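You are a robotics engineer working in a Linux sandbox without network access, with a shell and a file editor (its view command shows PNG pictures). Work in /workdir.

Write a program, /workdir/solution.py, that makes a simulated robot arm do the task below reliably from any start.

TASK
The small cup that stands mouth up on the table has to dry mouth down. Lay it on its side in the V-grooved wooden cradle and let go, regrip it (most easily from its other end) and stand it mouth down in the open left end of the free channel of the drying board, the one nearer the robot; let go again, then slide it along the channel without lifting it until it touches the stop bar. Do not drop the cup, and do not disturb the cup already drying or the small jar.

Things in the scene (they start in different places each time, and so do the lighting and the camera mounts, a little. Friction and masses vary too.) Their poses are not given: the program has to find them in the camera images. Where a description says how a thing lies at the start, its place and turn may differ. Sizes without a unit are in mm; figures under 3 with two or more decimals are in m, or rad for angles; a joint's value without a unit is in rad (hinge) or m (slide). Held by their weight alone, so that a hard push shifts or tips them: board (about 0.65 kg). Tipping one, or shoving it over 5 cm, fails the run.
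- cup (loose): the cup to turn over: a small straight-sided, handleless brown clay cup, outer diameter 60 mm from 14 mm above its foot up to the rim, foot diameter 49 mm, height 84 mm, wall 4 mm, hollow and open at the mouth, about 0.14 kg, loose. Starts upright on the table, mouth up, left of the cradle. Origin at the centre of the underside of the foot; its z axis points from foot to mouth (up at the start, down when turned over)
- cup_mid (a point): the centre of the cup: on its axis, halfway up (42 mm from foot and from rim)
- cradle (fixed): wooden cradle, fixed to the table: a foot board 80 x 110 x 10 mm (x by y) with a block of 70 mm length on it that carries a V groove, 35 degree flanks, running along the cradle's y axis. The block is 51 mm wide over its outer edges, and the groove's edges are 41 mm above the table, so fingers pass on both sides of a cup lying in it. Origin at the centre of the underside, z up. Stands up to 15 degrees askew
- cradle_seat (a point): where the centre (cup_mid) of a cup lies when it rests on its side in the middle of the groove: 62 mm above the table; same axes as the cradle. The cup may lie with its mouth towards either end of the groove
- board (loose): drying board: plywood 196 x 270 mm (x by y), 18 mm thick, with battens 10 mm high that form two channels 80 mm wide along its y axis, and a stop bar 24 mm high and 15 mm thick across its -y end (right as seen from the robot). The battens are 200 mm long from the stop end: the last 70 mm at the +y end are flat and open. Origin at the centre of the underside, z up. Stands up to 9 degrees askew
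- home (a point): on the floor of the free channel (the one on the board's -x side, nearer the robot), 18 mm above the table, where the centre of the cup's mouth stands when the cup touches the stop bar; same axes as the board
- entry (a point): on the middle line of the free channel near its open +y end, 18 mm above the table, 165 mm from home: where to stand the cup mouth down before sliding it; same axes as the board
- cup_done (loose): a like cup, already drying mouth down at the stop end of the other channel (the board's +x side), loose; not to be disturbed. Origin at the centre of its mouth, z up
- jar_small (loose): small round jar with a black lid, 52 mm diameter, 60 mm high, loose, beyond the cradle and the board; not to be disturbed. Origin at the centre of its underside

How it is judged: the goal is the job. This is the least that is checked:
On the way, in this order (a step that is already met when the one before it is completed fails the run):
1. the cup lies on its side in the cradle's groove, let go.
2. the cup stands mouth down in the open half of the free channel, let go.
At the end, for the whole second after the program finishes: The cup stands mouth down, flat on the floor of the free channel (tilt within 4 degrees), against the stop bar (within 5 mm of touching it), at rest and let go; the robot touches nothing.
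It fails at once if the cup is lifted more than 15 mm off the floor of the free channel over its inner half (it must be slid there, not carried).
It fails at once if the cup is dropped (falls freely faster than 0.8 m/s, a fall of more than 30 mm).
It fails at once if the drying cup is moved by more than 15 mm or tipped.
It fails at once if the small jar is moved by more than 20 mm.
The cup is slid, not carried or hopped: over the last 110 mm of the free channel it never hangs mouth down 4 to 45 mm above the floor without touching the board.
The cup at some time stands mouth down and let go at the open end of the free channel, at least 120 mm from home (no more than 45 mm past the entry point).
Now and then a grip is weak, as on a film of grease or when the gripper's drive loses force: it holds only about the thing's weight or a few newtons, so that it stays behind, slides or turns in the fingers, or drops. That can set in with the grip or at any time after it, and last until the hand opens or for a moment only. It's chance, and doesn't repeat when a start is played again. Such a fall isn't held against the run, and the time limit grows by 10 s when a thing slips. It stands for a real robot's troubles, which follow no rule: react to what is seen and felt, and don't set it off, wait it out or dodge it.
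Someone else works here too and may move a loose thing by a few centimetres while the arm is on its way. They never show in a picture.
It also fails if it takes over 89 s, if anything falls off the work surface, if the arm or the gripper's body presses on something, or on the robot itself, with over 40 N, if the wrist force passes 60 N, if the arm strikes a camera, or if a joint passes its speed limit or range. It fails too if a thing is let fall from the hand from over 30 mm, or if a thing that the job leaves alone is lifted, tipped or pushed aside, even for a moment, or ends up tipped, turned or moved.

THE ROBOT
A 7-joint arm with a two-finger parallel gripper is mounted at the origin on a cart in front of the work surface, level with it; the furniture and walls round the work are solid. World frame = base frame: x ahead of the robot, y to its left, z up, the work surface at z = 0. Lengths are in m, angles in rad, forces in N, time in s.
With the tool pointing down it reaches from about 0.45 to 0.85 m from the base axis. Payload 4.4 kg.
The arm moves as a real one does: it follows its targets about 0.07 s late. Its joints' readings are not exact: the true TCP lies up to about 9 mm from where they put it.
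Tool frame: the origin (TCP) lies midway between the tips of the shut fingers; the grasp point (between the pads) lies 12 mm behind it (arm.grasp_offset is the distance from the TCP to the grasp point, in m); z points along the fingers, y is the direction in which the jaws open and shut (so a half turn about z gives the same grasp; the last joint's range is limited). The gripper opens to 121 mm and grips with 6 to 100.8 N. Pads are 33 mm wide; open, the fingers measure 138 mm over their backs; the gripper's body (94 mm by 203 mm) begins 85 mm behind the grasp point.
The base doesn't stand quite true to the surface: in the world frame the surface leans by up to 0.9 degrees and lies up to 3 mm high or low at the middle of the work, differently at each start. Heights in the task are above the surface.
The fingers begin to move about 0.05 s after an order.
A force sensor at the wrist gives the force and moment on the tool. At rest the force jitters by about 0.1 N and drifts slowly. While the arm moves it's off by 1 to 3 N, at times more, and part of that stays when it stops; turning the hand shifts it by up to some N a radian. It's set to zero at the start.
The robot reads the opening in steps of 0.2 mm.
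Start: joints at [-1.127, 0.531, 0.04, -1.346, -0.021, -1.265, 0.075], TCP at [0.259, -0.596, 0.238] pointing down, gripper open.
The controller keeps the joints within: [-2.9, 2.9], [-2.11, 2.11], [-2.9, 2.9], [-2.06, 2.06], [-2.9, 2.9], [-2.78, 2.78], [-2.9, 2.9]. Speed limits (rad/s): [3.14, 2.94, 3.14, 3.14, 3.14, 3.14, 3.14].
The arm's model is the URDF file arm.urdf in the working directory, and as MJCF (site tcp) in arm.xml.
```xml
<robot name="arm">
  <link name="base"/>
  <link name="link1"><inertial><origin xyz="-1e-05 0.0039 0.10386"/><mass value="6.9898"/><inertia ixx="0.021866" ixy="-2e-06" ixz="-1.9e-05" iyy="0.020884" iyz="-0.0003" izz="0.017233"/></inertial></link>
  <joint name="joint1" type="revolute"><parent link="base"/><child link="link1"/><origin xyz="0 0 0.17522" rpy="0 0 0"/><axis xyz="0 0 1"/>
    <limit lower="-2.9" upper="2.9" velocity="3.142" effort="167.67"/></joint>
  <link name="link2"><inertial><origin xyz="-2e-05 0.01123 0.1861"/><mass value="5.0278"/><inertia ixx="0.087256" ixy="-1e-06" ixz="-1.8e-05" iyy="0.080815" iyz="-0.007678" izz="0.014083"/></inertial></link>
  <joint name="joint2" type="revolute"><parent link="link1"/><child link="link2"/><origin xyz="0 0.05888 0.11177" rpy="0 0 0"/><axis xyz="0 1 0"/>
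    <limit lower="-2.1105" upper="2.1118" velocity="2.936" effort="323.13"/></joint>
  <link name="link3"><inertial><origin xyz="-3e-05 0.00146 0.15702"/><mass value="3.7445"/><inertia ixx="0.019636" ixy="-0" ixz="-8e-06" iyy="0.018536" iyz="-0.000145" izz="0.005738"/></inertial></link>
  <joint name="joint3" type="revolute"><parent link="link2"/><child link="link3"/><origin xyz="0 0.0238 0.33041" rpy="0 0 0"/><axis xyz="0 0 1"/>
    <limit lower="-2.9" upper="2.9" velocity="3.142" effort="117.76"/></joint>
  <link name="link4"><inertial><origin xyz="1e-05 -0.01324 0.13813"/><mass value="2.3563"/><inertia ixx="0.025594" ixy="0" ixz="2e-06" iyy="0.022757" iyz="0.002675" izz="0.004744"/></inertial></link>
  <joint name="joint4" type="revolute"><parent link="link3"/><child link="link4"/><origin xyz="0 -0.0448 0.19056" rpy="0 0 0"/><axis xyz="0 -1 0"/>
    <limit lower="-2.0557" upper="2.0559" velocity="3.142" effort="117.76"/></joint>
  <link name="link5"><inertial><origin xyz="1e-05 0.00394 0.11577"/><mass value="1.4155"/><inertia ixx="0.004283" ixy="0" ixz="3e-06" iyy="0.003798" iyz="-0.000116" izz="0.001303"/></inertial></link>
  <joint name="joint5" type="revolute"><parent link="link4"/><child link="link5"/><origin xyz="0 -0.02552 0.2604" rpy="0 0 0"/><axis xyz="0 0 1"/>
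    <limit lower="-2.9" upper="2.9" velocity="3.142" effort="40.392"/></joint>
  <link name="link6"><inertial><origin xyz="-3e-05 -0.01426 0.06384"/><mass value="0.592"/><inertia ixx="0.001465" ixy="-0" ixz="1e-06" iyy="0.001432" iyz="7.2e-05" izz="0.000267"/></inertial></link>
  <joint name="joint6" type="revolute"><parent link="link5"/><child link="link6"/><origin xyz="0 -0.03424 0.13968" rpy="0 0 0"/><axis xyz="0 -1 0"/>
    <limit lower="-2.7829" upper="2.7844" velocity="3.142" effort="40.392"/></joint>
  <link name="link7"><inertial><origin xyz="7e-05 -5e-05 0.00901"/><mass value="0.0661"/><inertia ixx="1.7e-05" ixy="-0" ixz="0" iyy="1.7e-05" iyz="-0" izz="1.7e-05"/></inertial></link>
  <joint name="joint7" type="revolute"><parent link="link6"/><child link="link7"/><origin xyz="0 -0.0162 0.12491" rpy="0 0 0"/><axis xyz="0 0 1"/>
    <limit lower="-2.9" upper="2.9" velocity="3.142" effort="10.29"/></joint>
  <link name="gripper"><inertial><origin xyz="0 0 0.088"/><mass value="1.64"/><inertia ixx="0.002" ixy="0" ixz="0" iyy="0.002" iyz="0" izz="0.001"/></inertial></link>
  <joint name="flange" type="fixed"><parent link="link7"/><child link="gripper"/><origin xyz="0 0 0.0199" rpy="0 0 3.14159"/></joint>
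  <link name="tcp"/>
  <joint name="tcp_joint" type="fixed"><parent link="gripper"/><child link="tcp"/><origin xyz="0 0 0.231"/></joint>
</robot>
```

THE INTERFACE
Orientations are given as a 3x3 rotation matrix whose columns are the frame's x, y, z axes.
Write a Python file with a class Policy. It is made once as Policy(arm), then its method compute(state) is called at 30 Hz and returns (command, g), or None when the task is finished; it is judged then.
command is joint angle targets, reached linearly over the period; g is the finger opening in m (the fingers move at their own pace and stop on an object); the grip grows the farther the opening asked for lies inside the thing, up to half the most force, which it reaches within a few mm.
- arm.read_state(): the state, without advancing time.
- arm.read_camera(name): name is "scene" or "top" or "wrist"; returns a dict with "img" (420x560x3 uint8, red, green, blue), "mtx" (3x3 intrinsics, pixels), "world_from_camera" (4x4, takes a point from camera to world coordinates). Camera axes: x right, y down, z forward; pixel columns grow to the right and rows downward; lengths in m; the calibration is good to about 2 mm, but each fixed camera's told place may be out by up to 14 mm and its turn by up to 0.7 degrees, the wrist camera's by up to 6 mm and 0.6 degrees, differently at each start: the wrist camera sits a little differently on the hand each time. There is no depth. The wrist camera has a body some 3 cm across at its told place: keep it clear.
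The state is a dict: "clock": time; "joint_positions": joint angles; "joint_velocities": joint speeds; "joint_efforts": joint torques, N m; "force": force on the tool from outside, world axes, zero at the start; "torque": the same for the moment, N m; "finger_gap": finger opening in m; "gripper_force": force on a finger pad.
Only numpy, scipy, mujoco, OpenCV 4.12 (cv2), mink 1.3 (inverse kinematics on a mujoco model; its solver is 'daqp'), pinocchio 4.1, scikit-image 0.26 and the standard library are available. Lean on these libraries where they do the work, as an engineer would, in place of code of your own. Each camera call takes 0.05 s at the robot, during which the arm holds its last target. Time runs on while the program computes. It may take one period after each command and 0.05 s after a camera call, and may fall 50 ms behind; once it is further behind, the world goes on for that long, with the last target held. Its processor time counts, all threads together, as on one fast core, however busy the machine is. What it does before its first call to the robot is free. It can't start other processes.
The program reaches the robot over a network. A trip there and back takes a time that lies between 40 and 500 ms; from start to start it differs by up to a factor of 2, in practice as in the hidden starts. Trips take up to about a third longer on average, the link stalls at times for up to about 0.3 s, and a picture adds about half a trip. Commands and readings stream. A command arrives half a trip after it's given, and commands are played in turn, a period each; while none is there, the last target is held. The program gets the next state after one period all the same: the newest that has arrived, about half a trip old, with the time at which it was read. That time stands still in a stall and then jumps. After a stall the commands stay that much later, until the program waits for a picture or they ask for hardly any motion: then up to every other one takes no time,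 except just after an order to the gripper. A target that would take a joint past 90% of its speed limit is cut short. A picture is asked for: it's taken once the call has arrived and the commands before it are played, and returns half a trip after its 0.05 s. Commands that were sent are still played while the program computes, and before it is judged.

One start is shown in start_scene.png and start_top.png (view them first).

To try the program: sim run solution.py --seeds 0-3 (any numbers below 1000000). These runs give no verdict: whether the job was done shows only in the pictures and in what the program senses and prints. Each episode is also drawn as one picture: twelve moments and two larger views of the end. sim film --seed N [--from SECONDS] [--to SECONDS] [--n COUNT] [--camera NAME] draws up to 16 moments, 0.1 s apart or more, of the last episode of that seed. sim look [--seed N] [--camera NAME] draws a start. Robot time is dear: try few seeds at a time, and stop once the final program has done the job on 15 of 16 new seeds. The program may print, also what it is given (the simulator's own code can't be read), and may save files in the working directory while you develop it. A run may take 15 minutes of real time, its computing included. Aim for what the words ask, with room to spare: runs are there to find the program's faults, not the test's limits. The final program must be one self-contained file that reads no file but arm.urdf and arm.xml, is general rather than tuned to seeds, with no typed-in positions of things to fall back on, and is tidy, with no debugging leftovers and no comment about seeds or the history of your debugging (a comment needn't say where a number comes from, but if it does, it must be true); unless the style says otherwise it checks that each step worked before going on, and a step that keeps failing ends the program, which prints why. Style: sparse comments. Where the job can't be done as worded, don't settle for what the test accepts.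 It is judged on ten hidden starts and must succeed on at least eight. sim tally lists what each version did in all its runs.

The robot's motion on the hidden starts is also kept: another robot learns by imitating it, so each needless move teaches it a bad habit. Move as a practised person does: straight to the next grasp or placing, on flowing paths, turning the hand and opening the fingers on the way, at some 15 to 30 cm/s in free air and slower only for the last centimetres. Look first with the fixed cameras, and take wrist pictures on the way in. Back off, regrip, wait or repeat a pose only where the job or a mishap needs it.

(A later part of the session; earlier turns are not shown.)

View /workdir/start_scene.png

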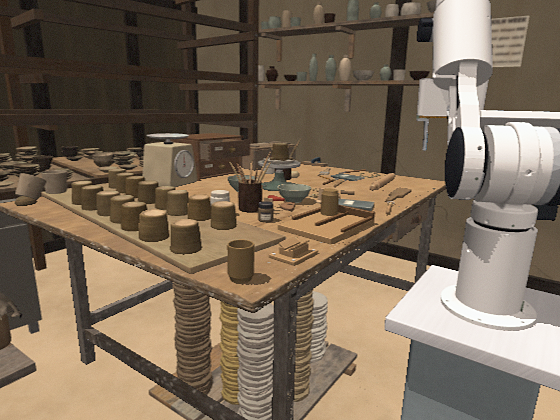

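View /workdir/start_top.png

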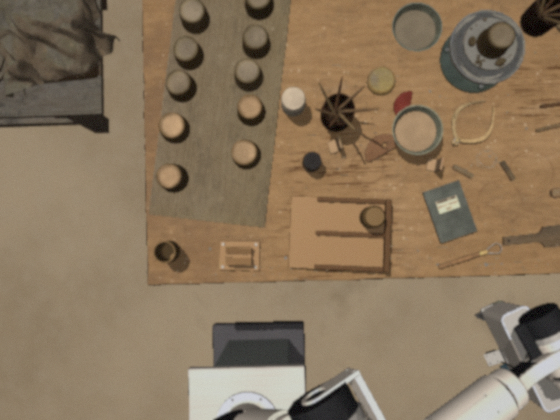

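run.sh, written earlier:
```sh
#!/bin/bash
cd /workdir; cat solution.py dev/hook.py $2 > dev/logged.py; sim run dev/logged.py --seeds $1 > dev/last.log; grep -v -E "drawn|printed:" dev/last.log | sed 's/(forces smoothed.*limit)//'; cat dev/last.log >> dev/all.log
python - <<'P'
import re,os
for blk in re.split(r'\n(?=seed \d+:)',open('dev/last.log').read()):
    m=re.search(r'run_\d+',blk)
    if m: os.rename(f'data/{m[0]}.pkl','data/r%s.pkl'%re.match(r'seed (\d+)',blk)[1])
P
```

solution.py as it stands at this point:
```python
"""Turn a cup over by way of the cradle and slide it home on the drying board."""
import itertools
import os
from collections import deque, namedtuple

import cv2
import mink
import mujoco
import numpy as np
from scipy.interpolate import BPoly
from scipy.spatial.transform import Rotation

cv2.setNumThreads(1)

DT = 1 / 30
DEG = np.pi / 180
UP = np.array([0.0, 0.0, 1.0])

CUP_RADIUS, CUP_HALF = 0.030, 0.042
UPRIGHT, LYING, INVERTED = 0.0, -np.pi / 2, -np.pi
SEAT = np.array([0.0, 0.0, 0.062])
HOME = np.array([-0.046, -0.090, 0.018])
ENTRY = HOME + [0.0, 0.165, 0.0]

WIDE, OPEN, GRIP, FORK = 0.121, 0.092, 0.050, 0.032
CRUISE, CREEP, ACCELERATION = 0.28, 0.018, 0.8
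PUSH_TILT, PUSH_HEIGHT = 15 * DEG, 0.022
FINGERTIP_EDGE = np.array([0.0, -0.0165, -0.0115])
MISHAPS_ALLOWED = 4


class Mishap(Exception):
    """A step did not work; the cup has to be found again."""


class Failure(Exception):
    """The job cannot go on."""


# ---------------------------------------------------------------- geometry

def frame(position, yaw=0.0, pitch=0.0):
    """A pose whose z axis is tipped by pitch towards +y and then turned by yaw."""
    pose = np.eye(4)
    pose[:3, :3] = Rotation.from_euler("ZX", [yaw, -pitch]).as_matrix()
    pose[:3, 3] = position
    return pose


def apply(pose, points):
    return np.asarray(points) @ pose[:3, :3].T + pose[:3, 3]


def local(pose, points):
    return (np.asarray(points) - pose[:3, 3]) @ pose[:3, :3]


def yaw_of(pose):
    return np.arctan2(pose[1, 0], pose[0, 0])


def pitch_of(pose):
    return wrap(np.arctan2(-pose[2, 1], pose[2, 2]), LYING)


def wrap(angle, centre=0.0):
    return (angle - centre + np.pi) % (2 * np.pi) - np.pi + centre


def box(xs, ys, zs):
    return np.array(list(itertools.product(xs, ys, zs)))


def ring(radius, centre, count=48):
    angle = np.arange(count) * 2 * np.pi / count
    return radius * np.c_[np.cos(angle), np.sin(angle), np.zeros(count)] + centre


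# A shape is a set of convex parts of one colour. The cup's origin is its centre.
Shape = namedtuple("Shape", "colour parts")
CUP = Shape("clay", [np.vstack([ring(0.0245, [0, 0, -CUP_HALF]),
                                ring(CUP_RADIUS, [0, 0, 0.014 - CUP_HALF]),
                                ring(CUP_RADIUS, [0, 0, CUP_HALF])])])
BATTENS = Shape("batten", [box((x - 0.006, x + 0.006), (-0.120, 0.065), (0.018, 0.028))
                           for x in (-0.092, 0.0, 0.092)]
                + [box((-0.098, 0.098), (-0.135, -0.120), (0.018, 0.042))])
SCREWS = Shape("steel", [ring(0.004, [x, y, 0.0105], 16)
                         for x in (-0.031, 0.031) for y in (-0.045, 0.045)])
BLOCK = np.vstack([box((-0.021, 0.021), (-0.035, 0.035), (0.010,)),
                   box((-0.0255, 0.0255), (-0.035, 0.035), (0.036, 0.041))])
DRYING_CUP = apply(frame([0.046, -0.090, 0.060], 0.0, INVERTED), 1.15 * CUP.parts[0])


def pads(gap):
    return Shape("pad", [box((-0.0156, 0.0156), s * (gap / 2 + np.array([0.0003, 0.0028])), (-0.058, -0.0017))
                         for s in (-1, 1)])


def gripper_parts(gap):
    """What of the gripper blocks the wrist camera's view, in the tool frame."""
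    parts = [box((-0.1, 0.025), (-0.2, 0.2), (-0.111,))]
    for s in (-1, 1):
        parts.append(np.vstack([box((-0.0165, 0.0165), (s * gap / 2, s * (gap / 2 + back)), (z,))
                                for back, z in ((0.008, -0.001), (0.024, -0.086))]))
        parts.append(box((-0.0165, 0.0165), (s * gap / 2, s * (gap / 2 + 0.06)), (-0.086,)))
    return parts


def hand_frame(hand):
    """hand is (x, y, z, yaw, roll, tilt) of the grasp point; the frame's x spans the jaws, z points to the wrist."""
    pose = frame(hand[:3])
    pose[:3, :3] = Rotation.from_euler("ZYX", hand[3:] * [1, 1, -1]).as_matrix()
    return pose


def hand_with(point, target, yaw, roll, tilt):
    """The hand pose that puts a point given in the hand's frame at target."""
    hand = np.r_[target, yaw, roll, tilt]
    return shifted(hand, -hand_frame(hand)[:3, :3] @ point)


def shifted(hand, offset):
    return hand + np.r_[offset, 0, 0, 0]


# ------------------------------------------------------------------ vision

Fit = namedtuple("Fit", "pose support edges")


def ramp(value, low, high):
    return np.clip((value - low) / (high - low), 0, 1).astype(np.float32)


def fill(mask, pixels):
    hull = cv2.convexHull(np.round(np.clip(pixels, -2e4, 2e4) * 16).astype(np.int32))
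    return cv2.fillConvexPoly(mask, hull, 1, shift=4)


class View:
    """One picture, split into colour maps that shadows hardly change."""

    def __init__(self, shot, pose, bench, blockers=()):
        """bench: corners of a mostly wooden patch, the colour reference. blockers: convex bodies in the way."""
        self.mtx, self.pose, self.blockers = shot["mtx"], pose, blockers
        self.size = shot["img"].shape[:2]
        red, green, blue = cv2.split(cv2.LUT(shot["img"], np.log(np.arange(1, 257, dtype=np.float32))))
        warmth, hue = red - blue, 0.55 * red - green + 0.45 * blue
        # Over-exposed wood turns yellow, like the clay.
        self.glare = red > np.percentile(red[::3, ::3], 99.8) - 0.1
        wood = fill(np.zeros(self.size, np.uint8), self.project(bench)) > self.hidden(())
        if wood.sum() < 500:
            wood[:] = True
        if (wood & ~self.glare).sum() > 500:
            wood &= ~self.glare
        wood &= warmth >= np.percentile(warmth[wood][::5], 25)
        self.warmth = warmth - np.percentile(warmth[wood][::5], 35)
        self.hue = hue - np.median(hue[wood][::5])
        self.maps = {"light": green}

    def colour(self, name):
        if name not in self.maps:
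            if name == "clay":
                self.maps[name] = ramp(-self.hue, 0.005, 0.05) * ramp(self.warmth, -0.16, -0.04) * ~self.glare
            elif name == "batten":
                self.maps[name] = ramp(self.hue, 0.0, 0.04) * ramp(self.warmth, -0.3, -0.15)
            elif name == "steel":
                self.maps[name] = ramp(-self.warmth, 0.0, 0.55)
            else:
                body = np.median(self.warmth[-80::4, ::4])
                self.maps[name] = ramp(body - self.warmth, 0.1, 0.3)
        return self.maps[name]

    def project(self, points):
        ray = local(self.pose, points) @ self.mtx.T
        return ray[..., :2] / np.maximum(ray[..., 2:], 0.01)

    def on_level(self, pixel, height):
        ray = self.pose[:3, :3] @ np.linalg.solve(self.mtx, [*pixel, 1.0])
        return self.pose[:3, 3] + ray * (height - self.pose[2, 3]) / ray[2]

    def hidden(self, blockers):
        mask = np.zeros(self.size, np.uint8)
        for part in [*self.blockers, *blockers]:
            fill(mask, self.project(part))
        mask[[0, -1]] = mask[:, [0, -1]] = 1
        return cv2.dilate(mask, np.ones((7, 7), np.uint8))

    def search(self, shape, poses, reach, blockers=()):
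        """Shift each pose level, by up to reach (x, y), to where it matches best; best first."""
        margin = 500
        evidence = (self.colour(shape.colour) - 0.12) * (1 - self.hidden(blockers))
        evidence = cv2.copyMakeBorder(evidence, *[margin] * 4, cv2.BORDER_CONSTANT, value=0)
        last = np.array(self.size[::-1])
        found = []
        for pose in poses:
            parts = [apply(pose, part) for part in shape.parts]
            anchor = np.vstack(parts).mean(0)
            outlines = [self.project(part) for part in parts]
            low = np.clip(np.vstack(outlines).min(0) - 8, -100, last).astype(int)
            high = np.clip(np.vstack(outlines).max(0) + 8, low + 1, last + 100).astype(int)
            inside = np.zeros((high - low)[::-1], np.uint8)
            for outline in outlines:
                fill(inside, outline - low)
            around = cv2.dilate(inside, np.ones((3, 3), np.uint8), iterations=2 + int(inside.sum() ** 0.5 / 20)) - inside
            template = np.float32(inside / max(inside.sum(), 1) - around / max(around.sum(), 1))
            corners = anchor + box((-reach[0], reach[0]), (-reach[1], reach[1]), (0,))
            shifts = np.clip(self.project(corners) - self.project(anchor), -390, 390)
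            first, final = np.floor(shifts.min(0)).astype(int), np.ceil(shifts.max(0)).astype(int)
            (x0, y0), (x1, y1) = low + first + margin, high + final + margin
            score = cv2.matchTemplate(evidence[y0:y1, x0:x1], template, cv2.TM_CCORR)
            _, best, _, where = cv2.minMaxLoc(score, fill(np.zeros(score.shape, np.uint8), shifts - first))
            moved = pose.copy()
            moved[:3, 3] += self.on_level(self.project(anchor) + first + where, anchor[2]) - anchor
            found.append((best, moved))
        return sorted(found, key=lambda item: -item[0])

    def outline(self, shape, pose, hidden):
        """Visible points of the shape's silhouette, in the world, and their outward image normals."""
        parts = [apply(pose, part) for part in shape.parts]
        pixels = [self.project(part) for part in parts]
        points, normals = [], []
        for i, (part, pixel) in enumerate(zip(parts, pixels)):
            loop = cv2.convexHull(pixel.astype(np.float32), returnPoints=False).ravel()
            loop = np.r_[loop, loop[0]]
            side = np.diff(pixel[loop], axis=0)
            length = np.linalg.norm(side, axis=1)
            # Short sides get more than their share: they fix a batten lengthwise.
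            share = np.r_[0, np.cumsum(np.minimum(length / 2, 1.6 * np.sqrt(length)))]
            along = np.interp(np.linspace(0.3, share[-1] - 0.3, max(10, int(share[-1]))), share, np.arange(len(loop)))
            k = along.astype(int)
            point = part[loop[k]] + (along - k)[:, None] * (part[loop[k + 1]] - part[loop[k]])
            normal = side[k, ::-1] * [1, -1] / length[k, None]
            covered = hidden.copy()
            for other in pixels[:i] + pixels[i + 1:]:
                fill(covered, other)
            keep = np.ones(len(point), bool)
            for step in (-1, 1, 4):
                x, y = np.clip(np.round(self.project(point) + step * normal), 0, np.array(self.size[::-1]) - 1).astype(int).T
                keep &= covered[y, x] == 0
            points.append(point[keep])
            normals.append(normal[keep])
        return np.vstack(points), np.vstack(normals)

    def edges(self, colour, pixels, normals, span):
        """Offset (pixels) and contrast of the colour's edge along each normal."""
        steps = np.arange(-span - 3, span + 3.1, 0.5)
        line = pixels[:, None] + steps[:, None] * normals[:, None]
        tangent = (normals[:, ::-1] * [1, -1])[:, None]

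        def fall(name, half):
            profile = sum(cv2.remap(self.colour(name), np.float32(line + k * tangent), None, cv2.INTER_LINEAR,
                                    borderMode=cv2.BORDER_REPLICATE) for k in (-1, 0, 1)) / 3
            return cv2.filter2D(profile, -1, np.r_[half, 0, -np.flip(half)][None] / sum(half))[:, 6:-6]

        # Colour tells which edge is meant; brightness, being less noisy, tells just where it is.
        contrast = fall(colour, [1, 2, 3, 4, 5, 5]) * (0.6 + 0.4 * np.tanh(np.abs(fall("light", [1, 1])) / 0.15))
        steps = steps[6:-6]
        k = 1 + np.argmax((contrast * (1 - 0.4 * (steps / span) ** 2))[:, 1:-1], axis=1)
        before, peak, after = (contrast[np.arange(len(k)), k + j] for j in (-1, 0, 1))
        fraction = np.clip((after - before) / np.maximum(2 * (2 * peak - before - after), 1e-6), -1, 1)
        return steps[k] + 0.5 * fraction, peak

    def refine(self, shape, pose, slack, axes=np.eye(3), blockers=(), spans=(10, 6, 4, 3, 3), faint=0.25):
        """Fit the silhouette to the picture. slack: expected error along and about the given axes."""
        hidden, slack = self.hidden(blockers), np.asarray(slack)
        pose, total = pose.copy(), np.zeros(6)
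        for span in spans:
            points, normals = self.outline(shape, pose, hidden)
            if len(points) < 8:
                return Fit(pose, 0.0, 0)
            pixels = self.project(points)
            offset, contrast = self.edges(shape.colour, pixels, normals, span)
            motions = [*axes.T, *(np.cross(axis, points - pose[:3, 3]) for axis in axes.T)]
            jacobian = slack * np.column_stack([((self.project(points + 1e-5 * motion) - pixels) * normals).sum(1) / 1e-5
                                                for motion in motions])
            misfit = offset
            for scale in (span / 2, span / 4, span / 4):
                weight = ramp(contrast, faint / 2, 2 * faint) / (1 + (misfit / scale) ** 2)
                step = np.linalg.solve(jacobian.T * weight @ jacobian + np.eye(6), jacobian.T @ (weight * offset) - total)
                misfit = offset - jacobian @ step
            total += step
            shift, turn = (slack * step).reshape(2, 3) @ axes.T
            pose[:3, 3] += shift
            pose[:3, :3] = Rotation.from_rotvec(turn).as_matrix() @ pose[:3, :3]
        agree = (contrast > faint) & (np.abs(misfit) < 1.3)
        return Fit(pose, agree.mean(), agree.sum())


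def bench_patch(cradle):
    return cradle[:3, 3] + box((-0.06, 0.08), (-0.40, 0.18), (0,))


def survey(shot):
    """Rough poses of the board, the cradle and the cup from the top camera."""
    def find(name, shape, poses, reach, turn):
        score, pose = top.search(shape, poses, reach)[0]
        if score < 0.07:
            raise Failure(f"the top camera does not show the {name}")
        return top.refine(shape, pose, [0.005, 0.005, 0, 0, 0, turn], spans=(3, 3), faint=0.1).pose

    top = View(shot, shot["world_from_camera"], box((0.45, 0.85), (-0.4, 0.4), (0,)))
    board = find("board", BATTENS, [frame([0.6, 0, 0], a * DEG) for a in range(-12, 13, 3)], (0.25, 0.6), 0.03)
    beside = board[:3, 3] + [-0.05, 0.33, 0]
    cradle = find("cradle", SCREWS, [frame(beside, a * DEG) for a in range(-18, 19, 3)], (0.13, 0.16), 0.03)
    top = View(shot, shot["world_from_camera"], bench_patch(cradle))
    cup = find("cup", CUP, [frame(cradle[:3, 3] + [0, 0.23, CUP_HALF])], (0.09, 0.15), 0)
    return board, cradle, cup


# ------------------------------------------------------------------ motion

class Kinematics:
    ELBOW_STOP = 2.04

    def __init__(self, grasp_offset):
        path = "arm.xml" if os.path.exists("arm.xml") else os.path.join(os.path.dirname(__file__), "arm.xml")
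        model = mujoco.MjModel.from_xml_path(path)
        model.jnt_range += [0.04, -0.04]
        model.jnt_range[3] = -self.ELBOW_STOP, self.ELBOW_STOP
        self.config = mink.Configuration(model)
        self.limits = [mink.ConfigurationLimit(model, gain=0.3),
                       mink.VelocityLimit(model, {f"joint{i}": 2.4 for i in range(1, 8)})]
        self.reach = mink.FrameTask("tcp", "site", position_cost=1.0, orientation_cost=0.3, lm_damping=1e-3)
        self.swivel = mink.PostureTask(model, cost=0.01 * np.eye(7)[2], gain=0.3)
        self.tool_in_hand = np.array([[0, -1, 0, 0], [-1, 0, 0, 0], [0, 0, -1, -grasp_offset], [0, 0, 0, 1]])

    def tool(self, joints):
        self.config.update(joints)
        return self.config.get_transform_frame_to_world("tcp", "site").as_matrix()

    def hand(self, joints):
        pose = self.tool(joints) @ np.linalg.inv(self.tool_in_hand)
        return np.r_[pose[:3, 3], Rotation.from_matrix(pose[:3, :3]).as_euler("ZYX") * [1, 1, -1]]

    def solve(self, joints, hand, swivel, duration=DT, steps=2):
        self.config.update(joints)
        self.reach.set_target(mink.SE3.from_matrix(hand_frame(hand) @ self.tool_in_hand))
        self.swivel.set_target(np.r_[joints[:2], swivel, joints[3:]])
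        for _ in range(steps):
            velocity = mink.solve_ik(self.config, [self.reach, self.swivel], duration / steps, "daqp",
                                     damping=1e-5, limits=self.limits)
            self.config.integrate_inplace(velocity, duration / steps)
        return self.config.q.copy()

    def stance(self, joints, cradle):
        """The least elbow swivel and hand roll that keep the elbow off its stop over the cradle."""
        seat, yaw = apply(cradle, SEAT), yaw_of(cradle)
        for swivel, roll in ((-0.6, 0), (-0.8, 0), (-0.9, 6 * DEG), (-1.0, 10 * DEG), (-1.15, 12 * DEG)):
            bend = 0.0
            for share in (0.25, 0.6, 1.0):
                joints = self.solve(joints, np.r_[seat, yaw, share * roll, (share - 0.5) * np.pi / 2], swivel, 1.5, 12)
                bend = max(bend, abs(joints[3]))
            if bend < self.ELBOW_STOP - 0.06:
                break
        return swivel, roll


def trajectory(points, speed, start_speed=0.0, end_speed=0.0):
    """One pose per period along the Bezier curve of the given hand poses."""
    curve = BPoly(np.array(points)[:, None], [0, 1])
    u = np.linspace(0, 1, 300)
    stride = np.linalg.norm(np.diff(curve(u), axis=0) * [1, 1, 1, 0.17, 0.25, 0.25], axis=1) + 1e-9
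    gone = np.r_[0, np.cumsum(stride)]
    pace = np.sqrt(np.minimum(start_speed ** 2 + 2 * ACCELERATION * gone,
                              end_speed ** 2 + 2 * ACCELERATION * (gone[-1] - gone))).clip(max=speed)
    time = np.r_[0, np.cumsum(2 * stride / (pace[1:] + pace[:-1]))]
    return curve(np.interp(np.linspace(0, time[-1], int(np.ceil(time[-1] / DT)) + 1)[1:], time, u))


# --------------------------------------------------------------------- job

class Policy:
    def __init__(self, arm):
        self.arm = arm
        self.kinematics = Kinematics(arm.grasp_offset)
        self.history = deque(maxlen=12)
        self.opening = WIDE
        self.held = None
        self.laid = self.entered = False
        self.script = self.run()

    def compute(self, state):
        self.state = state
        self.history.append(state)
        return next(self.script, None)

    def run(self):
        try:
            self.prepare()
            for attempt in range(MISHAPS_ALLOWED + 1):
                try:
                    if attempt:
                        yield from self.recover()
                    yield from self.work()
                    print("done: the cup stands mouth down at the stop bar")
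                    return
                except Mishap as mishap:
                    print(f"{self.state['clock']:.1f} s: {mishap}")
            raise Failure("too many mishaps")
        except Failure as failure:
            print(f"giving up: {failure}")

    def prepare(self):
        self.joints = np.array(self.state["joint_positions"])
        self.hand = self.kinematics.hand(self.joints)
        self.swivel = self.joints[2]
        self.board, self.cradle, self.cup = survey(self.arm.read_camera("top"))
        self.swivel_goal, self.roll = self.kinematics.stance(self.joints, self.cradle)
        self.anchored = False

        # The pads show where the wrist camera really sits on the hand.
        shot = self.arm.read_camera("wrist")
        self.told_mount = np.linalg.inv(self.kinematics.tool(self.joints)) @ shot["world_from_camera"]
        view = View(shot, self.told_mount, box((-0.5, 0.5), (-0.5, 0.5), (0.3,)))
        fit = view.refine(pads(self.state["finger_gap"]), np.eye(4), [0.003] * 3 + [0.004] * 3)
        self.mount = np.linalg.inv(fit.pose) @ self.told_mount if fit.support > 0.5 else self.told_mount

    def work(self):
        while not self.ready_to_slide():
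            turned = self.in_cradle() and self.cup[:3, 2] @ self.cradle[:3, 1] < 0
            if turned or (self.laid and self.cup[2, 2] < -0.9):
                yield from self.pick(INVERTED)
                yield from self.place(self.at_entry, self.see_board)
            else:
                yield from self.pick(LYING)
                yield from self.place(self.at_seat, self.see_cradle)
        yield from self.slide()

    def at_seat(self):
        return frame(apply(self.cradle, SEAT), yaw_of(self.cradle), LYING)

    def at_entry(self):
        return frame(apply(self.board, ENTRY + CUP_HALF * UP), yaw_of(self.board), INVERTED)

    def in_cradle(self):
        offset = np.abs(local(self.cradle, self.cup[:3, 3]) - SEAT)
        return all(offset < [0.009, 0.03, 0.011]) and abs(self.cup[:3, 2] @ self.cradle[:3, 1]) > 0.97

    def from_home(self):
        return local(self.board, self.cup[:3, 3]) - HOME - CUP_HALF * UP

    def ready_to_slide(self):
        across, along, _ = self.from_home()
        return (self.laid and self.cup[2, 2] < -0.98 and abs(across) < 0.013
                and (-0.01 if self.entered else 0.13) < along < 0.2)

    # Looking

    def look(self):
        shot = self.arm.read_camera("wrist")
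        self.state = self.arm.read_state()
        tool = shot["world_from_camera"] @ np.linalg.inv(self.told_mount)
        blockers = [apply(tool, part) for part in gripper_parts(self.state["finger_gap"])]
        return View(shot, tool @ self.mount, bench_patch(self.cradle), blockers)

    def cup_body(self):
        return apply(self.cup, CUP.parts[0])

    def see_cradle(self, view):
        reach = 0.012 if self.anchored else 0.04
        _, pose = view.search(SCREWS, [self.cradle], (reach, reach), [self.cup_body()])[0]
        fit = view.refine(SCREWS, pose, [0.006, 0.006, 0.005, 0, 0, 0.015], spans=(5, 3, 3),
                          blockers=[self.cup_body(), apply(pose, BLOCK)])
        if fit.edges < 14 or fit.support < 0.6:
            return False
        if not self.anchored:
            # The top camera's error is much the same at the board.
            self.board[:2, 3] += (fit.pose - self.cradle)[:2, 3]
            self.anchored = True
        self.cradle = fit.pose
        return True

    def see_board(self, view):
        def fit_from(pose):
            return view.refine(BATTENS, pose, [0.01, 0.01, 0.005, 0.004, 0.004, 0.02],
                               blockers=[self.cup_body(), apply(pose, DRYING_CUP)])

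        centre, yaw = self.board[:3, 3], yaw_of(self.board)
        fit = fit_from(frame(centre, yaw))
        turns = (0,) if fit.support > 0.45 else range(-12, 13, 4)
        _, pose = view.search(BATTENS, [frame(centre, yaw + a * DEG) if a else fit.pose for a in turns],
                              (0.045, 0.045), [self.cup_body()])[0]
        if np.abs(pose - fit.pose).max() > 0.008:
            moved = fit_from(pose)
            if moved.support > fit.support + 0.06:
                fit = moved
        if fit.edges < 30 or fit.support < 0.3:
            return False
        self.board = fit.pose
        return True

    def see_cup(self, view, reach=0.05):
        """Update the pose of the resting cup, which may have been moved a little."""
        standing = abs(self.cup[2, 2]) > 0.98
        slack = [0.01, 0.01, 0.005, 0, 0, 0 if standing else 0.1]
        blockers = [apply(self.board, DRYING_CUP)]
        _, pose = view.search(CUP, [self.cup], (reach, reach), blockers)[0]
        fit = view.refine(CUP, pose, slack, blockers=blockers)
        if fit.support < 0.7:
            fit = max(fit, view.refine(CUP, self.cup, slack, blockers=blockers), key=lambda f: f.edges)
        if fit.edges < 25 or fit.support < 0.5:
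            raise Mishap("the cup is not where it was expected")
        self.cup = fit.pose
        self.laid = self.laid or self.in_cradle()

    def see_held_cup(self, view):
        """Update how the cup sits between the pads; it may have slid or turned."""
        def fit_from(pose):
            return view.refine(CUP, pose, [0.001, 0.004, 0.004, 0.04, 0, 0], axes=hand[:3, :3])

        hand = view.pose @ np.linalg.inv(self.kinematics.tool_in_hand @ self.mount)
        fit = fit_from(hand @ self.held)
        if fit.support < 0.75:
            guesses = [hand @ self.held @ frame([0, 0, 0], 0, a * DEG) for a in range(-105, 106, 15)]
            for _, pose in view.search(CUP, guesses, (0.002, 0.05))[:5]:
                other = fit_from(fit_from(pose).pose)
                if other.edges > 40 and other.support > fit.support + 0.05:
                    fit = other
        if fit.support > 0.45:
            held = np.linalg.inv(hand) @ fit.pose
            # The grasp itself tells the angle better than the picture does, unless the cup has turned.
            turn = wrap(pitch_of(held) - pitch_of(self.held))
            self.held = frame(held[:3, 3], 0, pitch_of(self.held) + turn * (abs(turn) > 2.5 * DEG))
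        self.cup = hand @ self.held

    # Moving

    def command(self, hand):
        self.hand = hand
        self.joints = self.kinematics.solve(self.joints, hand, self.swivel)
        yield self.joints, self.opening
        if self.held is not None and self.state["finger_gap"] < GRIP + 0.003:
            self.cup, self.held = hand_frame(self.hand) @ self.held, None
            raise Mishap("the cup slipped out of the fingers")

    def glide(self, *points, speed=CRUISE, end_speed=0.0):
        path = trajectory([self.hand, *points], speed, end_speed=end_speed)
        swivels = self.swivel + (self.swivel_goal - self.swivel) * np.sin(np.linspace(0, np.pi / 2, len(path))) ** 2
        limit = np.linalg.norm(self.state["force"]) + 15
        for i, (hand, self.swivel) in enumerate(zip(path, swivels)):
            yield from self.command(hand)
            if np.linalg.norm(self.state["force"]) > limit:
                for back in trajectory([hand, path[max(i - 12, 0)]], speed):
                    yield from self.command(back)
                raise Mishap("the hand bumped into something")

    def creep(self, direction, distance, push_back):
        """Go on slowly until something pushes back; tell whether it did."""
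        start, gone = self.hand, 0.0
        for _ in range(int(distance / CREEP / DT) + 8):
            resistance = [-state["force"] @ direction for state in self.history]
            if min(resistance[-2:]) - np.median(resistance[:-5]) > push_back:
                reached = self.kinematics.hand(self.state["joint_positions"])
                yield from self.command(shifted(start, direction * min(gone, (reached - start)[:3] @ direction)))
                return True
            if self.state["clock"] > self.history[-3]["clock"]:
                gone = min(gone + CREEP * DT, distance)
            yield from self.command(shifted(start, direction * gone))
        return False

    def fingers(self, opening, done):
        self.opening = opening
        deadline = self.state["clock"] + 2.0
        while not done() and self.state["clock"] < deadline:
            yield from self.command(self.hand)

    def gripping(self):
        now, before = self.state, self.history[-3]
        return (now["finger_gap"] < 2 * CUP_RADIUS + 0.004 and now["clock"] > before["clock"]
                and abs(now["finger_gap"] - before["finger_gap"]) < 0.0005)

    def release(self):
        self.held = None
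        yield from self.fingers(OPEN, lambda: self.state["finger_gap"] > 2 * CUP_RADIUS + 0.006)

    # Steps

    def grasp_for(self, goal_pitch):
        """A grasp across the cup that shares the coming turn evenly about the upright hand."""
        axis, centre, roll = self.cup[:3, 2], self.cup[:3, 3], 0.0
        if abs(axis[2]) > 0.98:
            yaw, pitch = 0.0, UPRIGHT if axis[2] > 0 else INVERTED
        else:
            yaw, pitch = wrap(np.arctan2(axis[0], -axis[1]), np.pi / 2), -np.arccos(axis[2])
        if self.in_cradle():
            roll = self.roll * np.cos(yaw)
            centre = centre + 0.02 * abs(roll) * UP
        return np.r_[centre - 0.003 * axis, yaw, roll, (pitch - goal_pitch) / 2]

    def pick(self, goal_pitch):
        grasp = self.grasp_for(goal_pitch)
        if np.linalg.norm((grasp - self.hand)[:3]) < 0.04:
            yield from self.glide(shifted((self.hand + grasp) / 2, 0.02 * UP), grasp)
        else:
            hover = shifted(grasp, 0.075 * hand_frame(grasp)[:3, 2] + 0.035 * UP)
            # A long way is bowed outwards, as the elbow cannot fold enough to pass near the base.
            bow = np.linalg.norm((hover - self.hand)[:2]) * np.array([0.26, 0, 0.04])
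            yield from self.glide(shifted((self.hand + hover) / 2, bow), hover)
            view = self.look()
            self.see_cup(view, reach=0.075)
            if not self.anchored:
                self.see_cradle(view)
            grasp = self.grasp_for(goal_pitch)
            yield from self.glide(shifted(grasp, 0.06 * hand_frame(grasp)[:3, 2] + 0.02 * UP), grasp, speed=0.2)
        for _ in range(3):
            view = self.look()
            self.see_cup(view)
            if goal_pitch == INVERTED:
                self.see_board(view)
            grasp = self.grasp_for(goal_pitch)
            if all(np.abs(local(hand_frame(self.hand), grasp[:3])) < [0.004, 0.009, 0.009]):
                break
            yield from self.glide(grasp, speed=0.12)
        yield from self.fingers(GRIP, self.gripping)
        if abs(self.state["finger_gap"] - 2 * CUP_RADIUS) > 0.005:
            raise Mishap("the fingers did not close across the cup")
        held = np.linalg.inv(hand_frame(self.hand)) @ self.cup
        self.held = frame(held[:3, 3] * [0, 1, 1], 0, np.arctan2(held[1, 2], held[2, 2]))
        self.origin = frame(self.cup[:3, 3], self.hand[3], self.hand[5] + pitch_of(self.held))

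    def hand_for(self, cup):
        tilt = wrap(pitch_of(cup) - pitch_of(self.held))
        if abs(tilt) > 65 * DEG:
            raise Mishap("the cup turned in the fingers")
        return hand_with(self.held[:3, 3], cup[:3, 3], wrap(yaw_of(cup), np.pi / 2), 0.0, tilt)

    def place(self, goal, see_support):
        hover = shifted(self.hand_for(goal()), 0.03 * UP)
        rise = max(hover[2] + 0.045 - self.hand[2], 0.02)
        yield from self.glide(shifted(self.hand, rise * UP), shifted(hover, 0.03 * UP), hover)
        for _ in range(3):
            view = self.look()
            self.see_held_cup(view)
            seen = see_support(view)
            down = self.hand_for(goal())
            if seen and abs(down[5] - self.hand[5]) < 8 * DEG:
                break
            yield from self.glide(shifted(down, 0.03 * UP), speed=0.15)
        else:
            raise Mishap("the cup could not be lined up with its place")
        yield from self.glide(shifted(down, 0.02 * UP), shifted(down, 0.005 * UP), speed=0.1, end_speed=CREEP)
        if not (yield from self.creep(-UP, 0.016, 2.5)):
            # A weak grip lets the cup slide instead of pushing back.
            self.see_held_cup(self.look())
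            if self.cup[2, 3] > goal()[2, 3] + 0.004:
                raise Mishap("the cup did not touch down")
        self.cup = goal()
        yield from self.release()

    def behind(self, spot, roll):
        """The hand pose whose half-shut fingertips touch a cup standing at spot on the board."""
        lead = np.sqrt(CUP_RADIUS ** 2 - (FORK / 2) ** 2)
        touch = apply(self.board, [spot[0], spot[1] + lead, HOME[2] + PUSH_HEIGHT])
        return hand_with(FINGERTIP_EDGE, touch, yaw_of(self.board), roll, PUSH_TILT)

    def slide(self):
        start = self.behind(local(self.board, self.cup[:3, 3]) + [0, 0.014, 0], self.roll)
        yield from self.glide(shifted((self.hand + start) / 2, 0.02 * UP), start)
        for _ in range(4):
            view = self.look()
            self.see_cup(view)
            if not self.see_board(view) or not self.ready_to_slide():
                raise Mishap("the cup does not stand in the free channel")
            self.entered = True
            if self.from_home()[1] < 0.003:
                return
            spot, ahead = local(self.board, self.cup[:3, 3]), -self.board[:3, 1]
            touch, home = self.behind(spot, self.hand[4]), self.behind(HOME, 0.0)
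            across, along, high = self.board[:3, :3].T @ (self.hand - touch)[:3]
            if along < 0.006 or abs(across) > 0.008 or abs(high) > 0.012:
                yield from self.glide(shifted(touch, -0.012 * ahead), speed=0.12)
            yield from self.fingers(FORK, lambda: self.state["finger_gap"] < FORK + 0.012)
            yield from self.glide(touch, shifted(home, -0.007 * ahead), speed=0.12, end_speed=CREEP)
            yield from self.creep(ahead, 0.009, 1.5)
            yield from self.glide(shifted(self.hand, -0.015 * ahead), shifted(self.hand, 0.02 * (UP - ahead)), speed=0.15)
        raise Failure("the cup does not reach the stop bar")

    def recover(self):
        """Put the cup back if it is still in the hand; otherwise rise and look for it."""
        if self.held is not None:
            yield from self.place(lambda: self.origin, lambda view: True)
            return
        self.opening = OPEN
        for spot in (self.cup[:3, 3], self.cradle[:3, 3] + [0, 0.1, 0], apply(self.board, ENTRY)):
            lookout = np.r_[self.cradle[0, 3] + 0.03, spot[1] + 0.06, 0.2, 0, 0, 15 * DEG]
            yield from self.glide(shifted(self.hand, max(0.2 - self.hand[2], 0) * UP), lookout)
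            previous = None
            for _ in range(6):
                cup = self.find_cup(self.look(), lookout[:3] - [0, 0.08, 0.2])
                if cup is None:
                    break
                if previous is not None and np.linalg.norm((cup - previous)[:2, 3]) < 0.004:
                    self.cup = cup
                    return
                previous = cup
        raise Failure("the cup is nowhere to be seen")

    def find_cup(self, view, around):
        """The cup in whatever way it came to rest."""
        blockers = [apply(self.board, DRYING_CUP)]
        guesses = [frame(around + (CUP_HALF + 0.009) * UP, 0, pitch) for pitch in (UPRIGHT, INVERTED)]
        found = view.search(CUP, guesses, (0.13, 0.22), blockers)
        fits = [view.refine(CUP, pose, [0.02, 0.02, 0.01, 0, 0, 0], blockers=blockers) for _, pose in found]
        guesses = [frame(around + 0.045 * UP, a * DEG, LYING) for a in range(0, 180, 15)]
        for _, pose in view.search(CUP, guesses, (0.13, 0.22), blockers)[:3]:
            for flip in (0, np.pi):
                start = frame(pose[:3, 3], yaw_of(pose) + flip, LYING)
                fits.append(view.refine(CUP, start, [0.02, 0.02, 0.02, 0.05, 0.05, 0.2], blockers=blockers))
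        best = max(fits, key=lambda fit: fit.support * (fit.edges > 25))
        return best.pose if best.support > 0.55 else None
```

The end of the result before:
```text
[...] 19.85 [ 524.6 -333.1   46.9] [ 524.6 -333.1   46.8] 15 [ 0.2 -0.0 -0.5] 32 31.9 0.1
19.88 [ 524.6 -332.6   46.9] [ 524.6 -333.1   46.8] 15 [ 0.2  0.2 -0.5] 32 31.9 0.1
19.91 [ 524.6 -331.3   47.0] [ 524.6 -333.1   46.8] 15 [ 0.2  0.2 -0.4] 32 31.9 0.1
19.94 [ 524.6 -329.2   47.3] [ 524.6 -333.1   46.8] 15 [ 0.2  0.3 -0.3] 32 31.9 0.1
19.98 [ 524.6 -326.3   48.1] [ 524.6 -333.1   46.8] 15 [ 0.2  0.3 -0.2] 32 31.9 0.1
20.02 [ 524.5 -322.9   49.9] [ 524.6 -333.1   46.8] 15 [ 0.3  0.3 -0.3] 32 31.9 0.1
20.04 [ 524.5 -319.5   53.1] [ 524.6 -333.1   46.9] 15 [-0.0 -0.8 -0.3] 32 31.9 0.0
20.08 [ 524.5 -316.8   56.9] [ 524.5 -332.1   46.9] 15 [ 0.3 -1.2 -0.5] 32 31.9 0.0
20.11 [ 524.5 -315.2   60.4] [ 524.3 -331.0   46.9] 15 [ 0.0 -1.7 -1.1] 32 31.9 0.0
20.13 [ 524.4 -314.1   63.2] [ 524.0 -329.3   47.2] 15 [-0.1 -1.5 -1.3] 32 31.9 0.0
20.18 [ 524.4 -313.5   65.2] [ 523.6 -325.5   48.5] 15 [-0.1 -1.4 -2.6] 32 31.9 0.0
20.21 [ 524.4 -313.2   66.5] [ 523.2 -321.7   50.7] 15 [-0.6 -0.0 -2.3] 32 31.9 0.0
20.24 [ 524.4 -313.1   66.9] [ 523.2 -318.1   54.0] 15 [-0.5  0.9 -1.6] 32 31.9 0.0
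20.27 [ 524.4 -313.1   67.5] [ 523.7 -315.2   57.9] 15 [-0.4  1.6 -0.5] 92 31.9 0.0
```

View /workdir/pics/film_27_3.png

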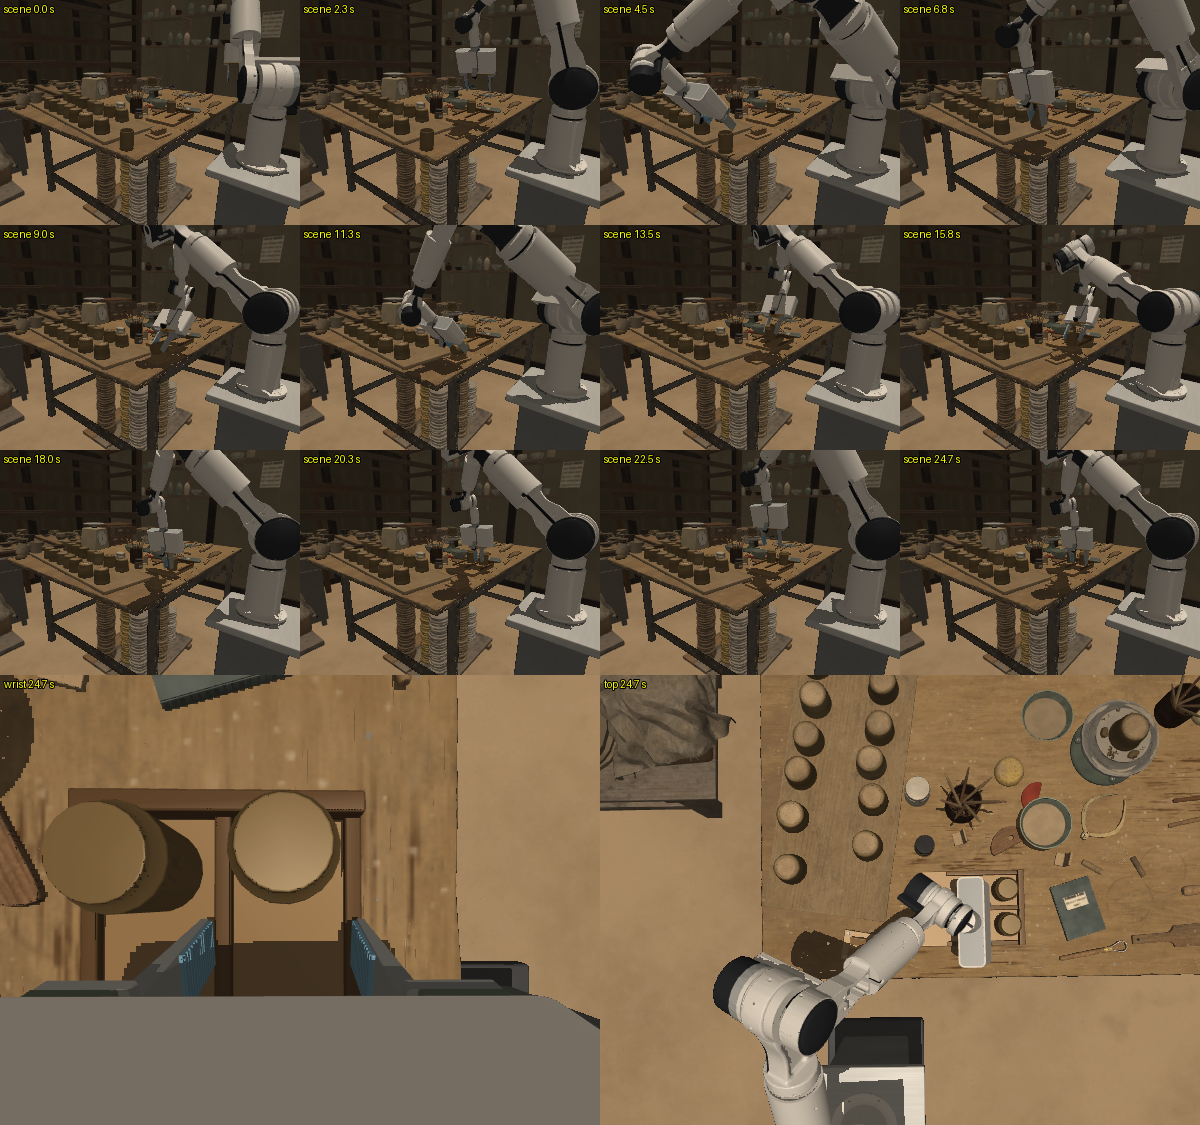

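```bash
cd /workdir; python - <<'E'
s=open('solution.py').read()
def rep(a,b):
    global s
    assert a in s,a
    s=s.replace(a,b)
rep("warmth, hue = red - blue, 0.55 * red - green + 0.45 * blue","warmth = cv2.GaussianBlur(red - blue, (0, 0), 0.6)\n        hue = cv2.GaussianBlur(0.55 * red - green + 0.45 * blue, (0, 0), 1.0)")
rep("0.28, 0.018, 0.8","0.28, 0.012, 0.9")
rep('''def trajectory(points, speed, start_speed=0.0, end_speed=0.0):''','''def trajectory(points, speed, end_speed=0.0):''')
a=s.index("    pace = np.sqrt(");b=s.index("    time = np.r_")
s=s[:a]+"    pace = np.sqrt(2 * ACCELERATION * np.minimum(gone, gone[-1] - gone)).clip(max=speed)\n"+s[b:]
rep('''    return curve(np.interp(np.linspace(0, time[-1], int(np.ceil(time[-1] / DT)) + 1)[1:], time, u))
''','''    # A running mean rounds off the changes of speed.
    ticks = time[-1] + DT * np.arange(-np.ceil(time[-1] / DT) - 3, 5)
    along = np.convolve(np.interp(ticks, time, gone), np.ones(5) / 5, "valid")
    if end_speed:
        along = along[:2 + np.flatnonzero(np.diff(along) > end_speed * DT).max(initial=0)]
    return curve(np.interp(along, gone, u))
''')
rep('''            if min(resistance[-2:]) - np.median(resistance[:-5]) > push_back:
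                reached = self.kinematics.hand(self.state["joint_positions"])
                yield from self.command(shifted(start, direction * min(gone, (reached - start)[:3] @ direction)))
''','''            if resistance[-1] - max(np.median(resistance[:-4]), free) > push_back:
                reached = (self.kinematics.hand(self.state["joint_positions"]) - start)[:3] @ direction
                yield from self.command(shifted(start, direction * (reached - 0.0006)))
''')
rep('''    def creep(self, direction, distance, push_back):
        """Go on slowly until something pushes back; tell whether it did."""
''','''    def creep(self, direction, distance, free, push_back):
        """Go on slowly until the resistance rises by push_back over its free value; tell whether it did."""
''')
rep('''        yield from self.glide(shifted(down, 0.02 * UP), shifted(down, 0.005 * UP), speed=0.1, end_speed=CREEP)
        if not (yield from self.creep(-UP, 0.016, 2.5)):''','''        free = self.state["force"][2]
        yield from self.glide(shifted(down, 0.02 * UP), shifted(down, 0.0045 * UP), speed=0.08, end_speed=CREEP)
        if not (yield from self.creep(-UP, 0.014, free, 2.2)):''')
rep('''            yield from self.glide(touch, shifted(home, -0.007 * ahead), speed=0.12, end_speed=CREEP)
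            yield from self.creep(ahead, 0.009, 1.5)
''','''            free = -self.state["force"] @ ahead
            yield from self.glide(touch, shifted(home, -0.003 * ahead), speed=0.12, end_speed=CREEP)
            yield from self.creep(ahead, 0.011, free, 1.5)
            self.cup = frame(apply(self.board, HOME + CUP_HALF * UP), 0, INVERTED)
''')
rep('''ring(CUP_RADIUS, [0, 0, 0.014 - CUP_HALF]),''','''ring(0.0294, [0, 0, 0.014 - CUP_HALF]),''')
open('solution.py','w').write(s)
E
dev/run.sh 8,15,16,20
```

```text
seed 8: ran (22.74 s, 0.29 s of it while the program computed)
  peaks : {'wrist_N': 18.04, 'joint_speed': 0.6}; upsets: ['cup was moved 16 mm at 3.5 s']
    creep t=9.4 True 4.2 mm
    creep t=15.7 True 3.6 mm
    creep t=20.5 True 4.6 mm
    done: the cup stands mouth down at the stop bar
    run_770668 stance -0.6 0 from_home [-0.7 -0.1 -0.3] q4min -1.981
seed 15: ran (10.27 s, 0.27 s of it while the program computed)
  peaks : {'wrist_N': 5.36, 'joint_speed': 0.39}
    4.3 s: the cup is not where it was expected
    giving up: the cup is nowhere to be seen
    run_317588 stance -0.8 0 from_home [  2.6 583.8 -18. ] q4min -2.040
seed 16: ran (21.73 s, 0.63 s of it while the program computed)
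  peaks : {'wrist_N': 4.91, 'joint_speed': 0.48}; upsets: ['cup was moved 20 mm at 3.1 s']
    4.3 s: the cup is not where it was expected
    10.5 s: the cup is not where it was expected
    13.3 s: the cup is not where it was expected
    16.1 s: the cup is not where it was expected
    20.4 s: the cup is not where it was expected
    giving up: too many mishaps
    run_980494 stance -1.0 0.17 from_home [108.5  47.    0.2] q4min -1.982
seed 20: stopped at 15.67 s: the arm or the gripper's body pressed on something with over 40 N (15.67 s, 0.42 s of it while the program computed)
  peaks : {'wrist_N': 45.06, 'joint_speed': 0.81}; upsets: ['cup was moved 26 mm at 3.2 s']
    4.5 s: the cup is not where it was expected
    11.2 s: the cup is not where it was expected
    15.0 s: the cup is not where it was expected
4 run
```

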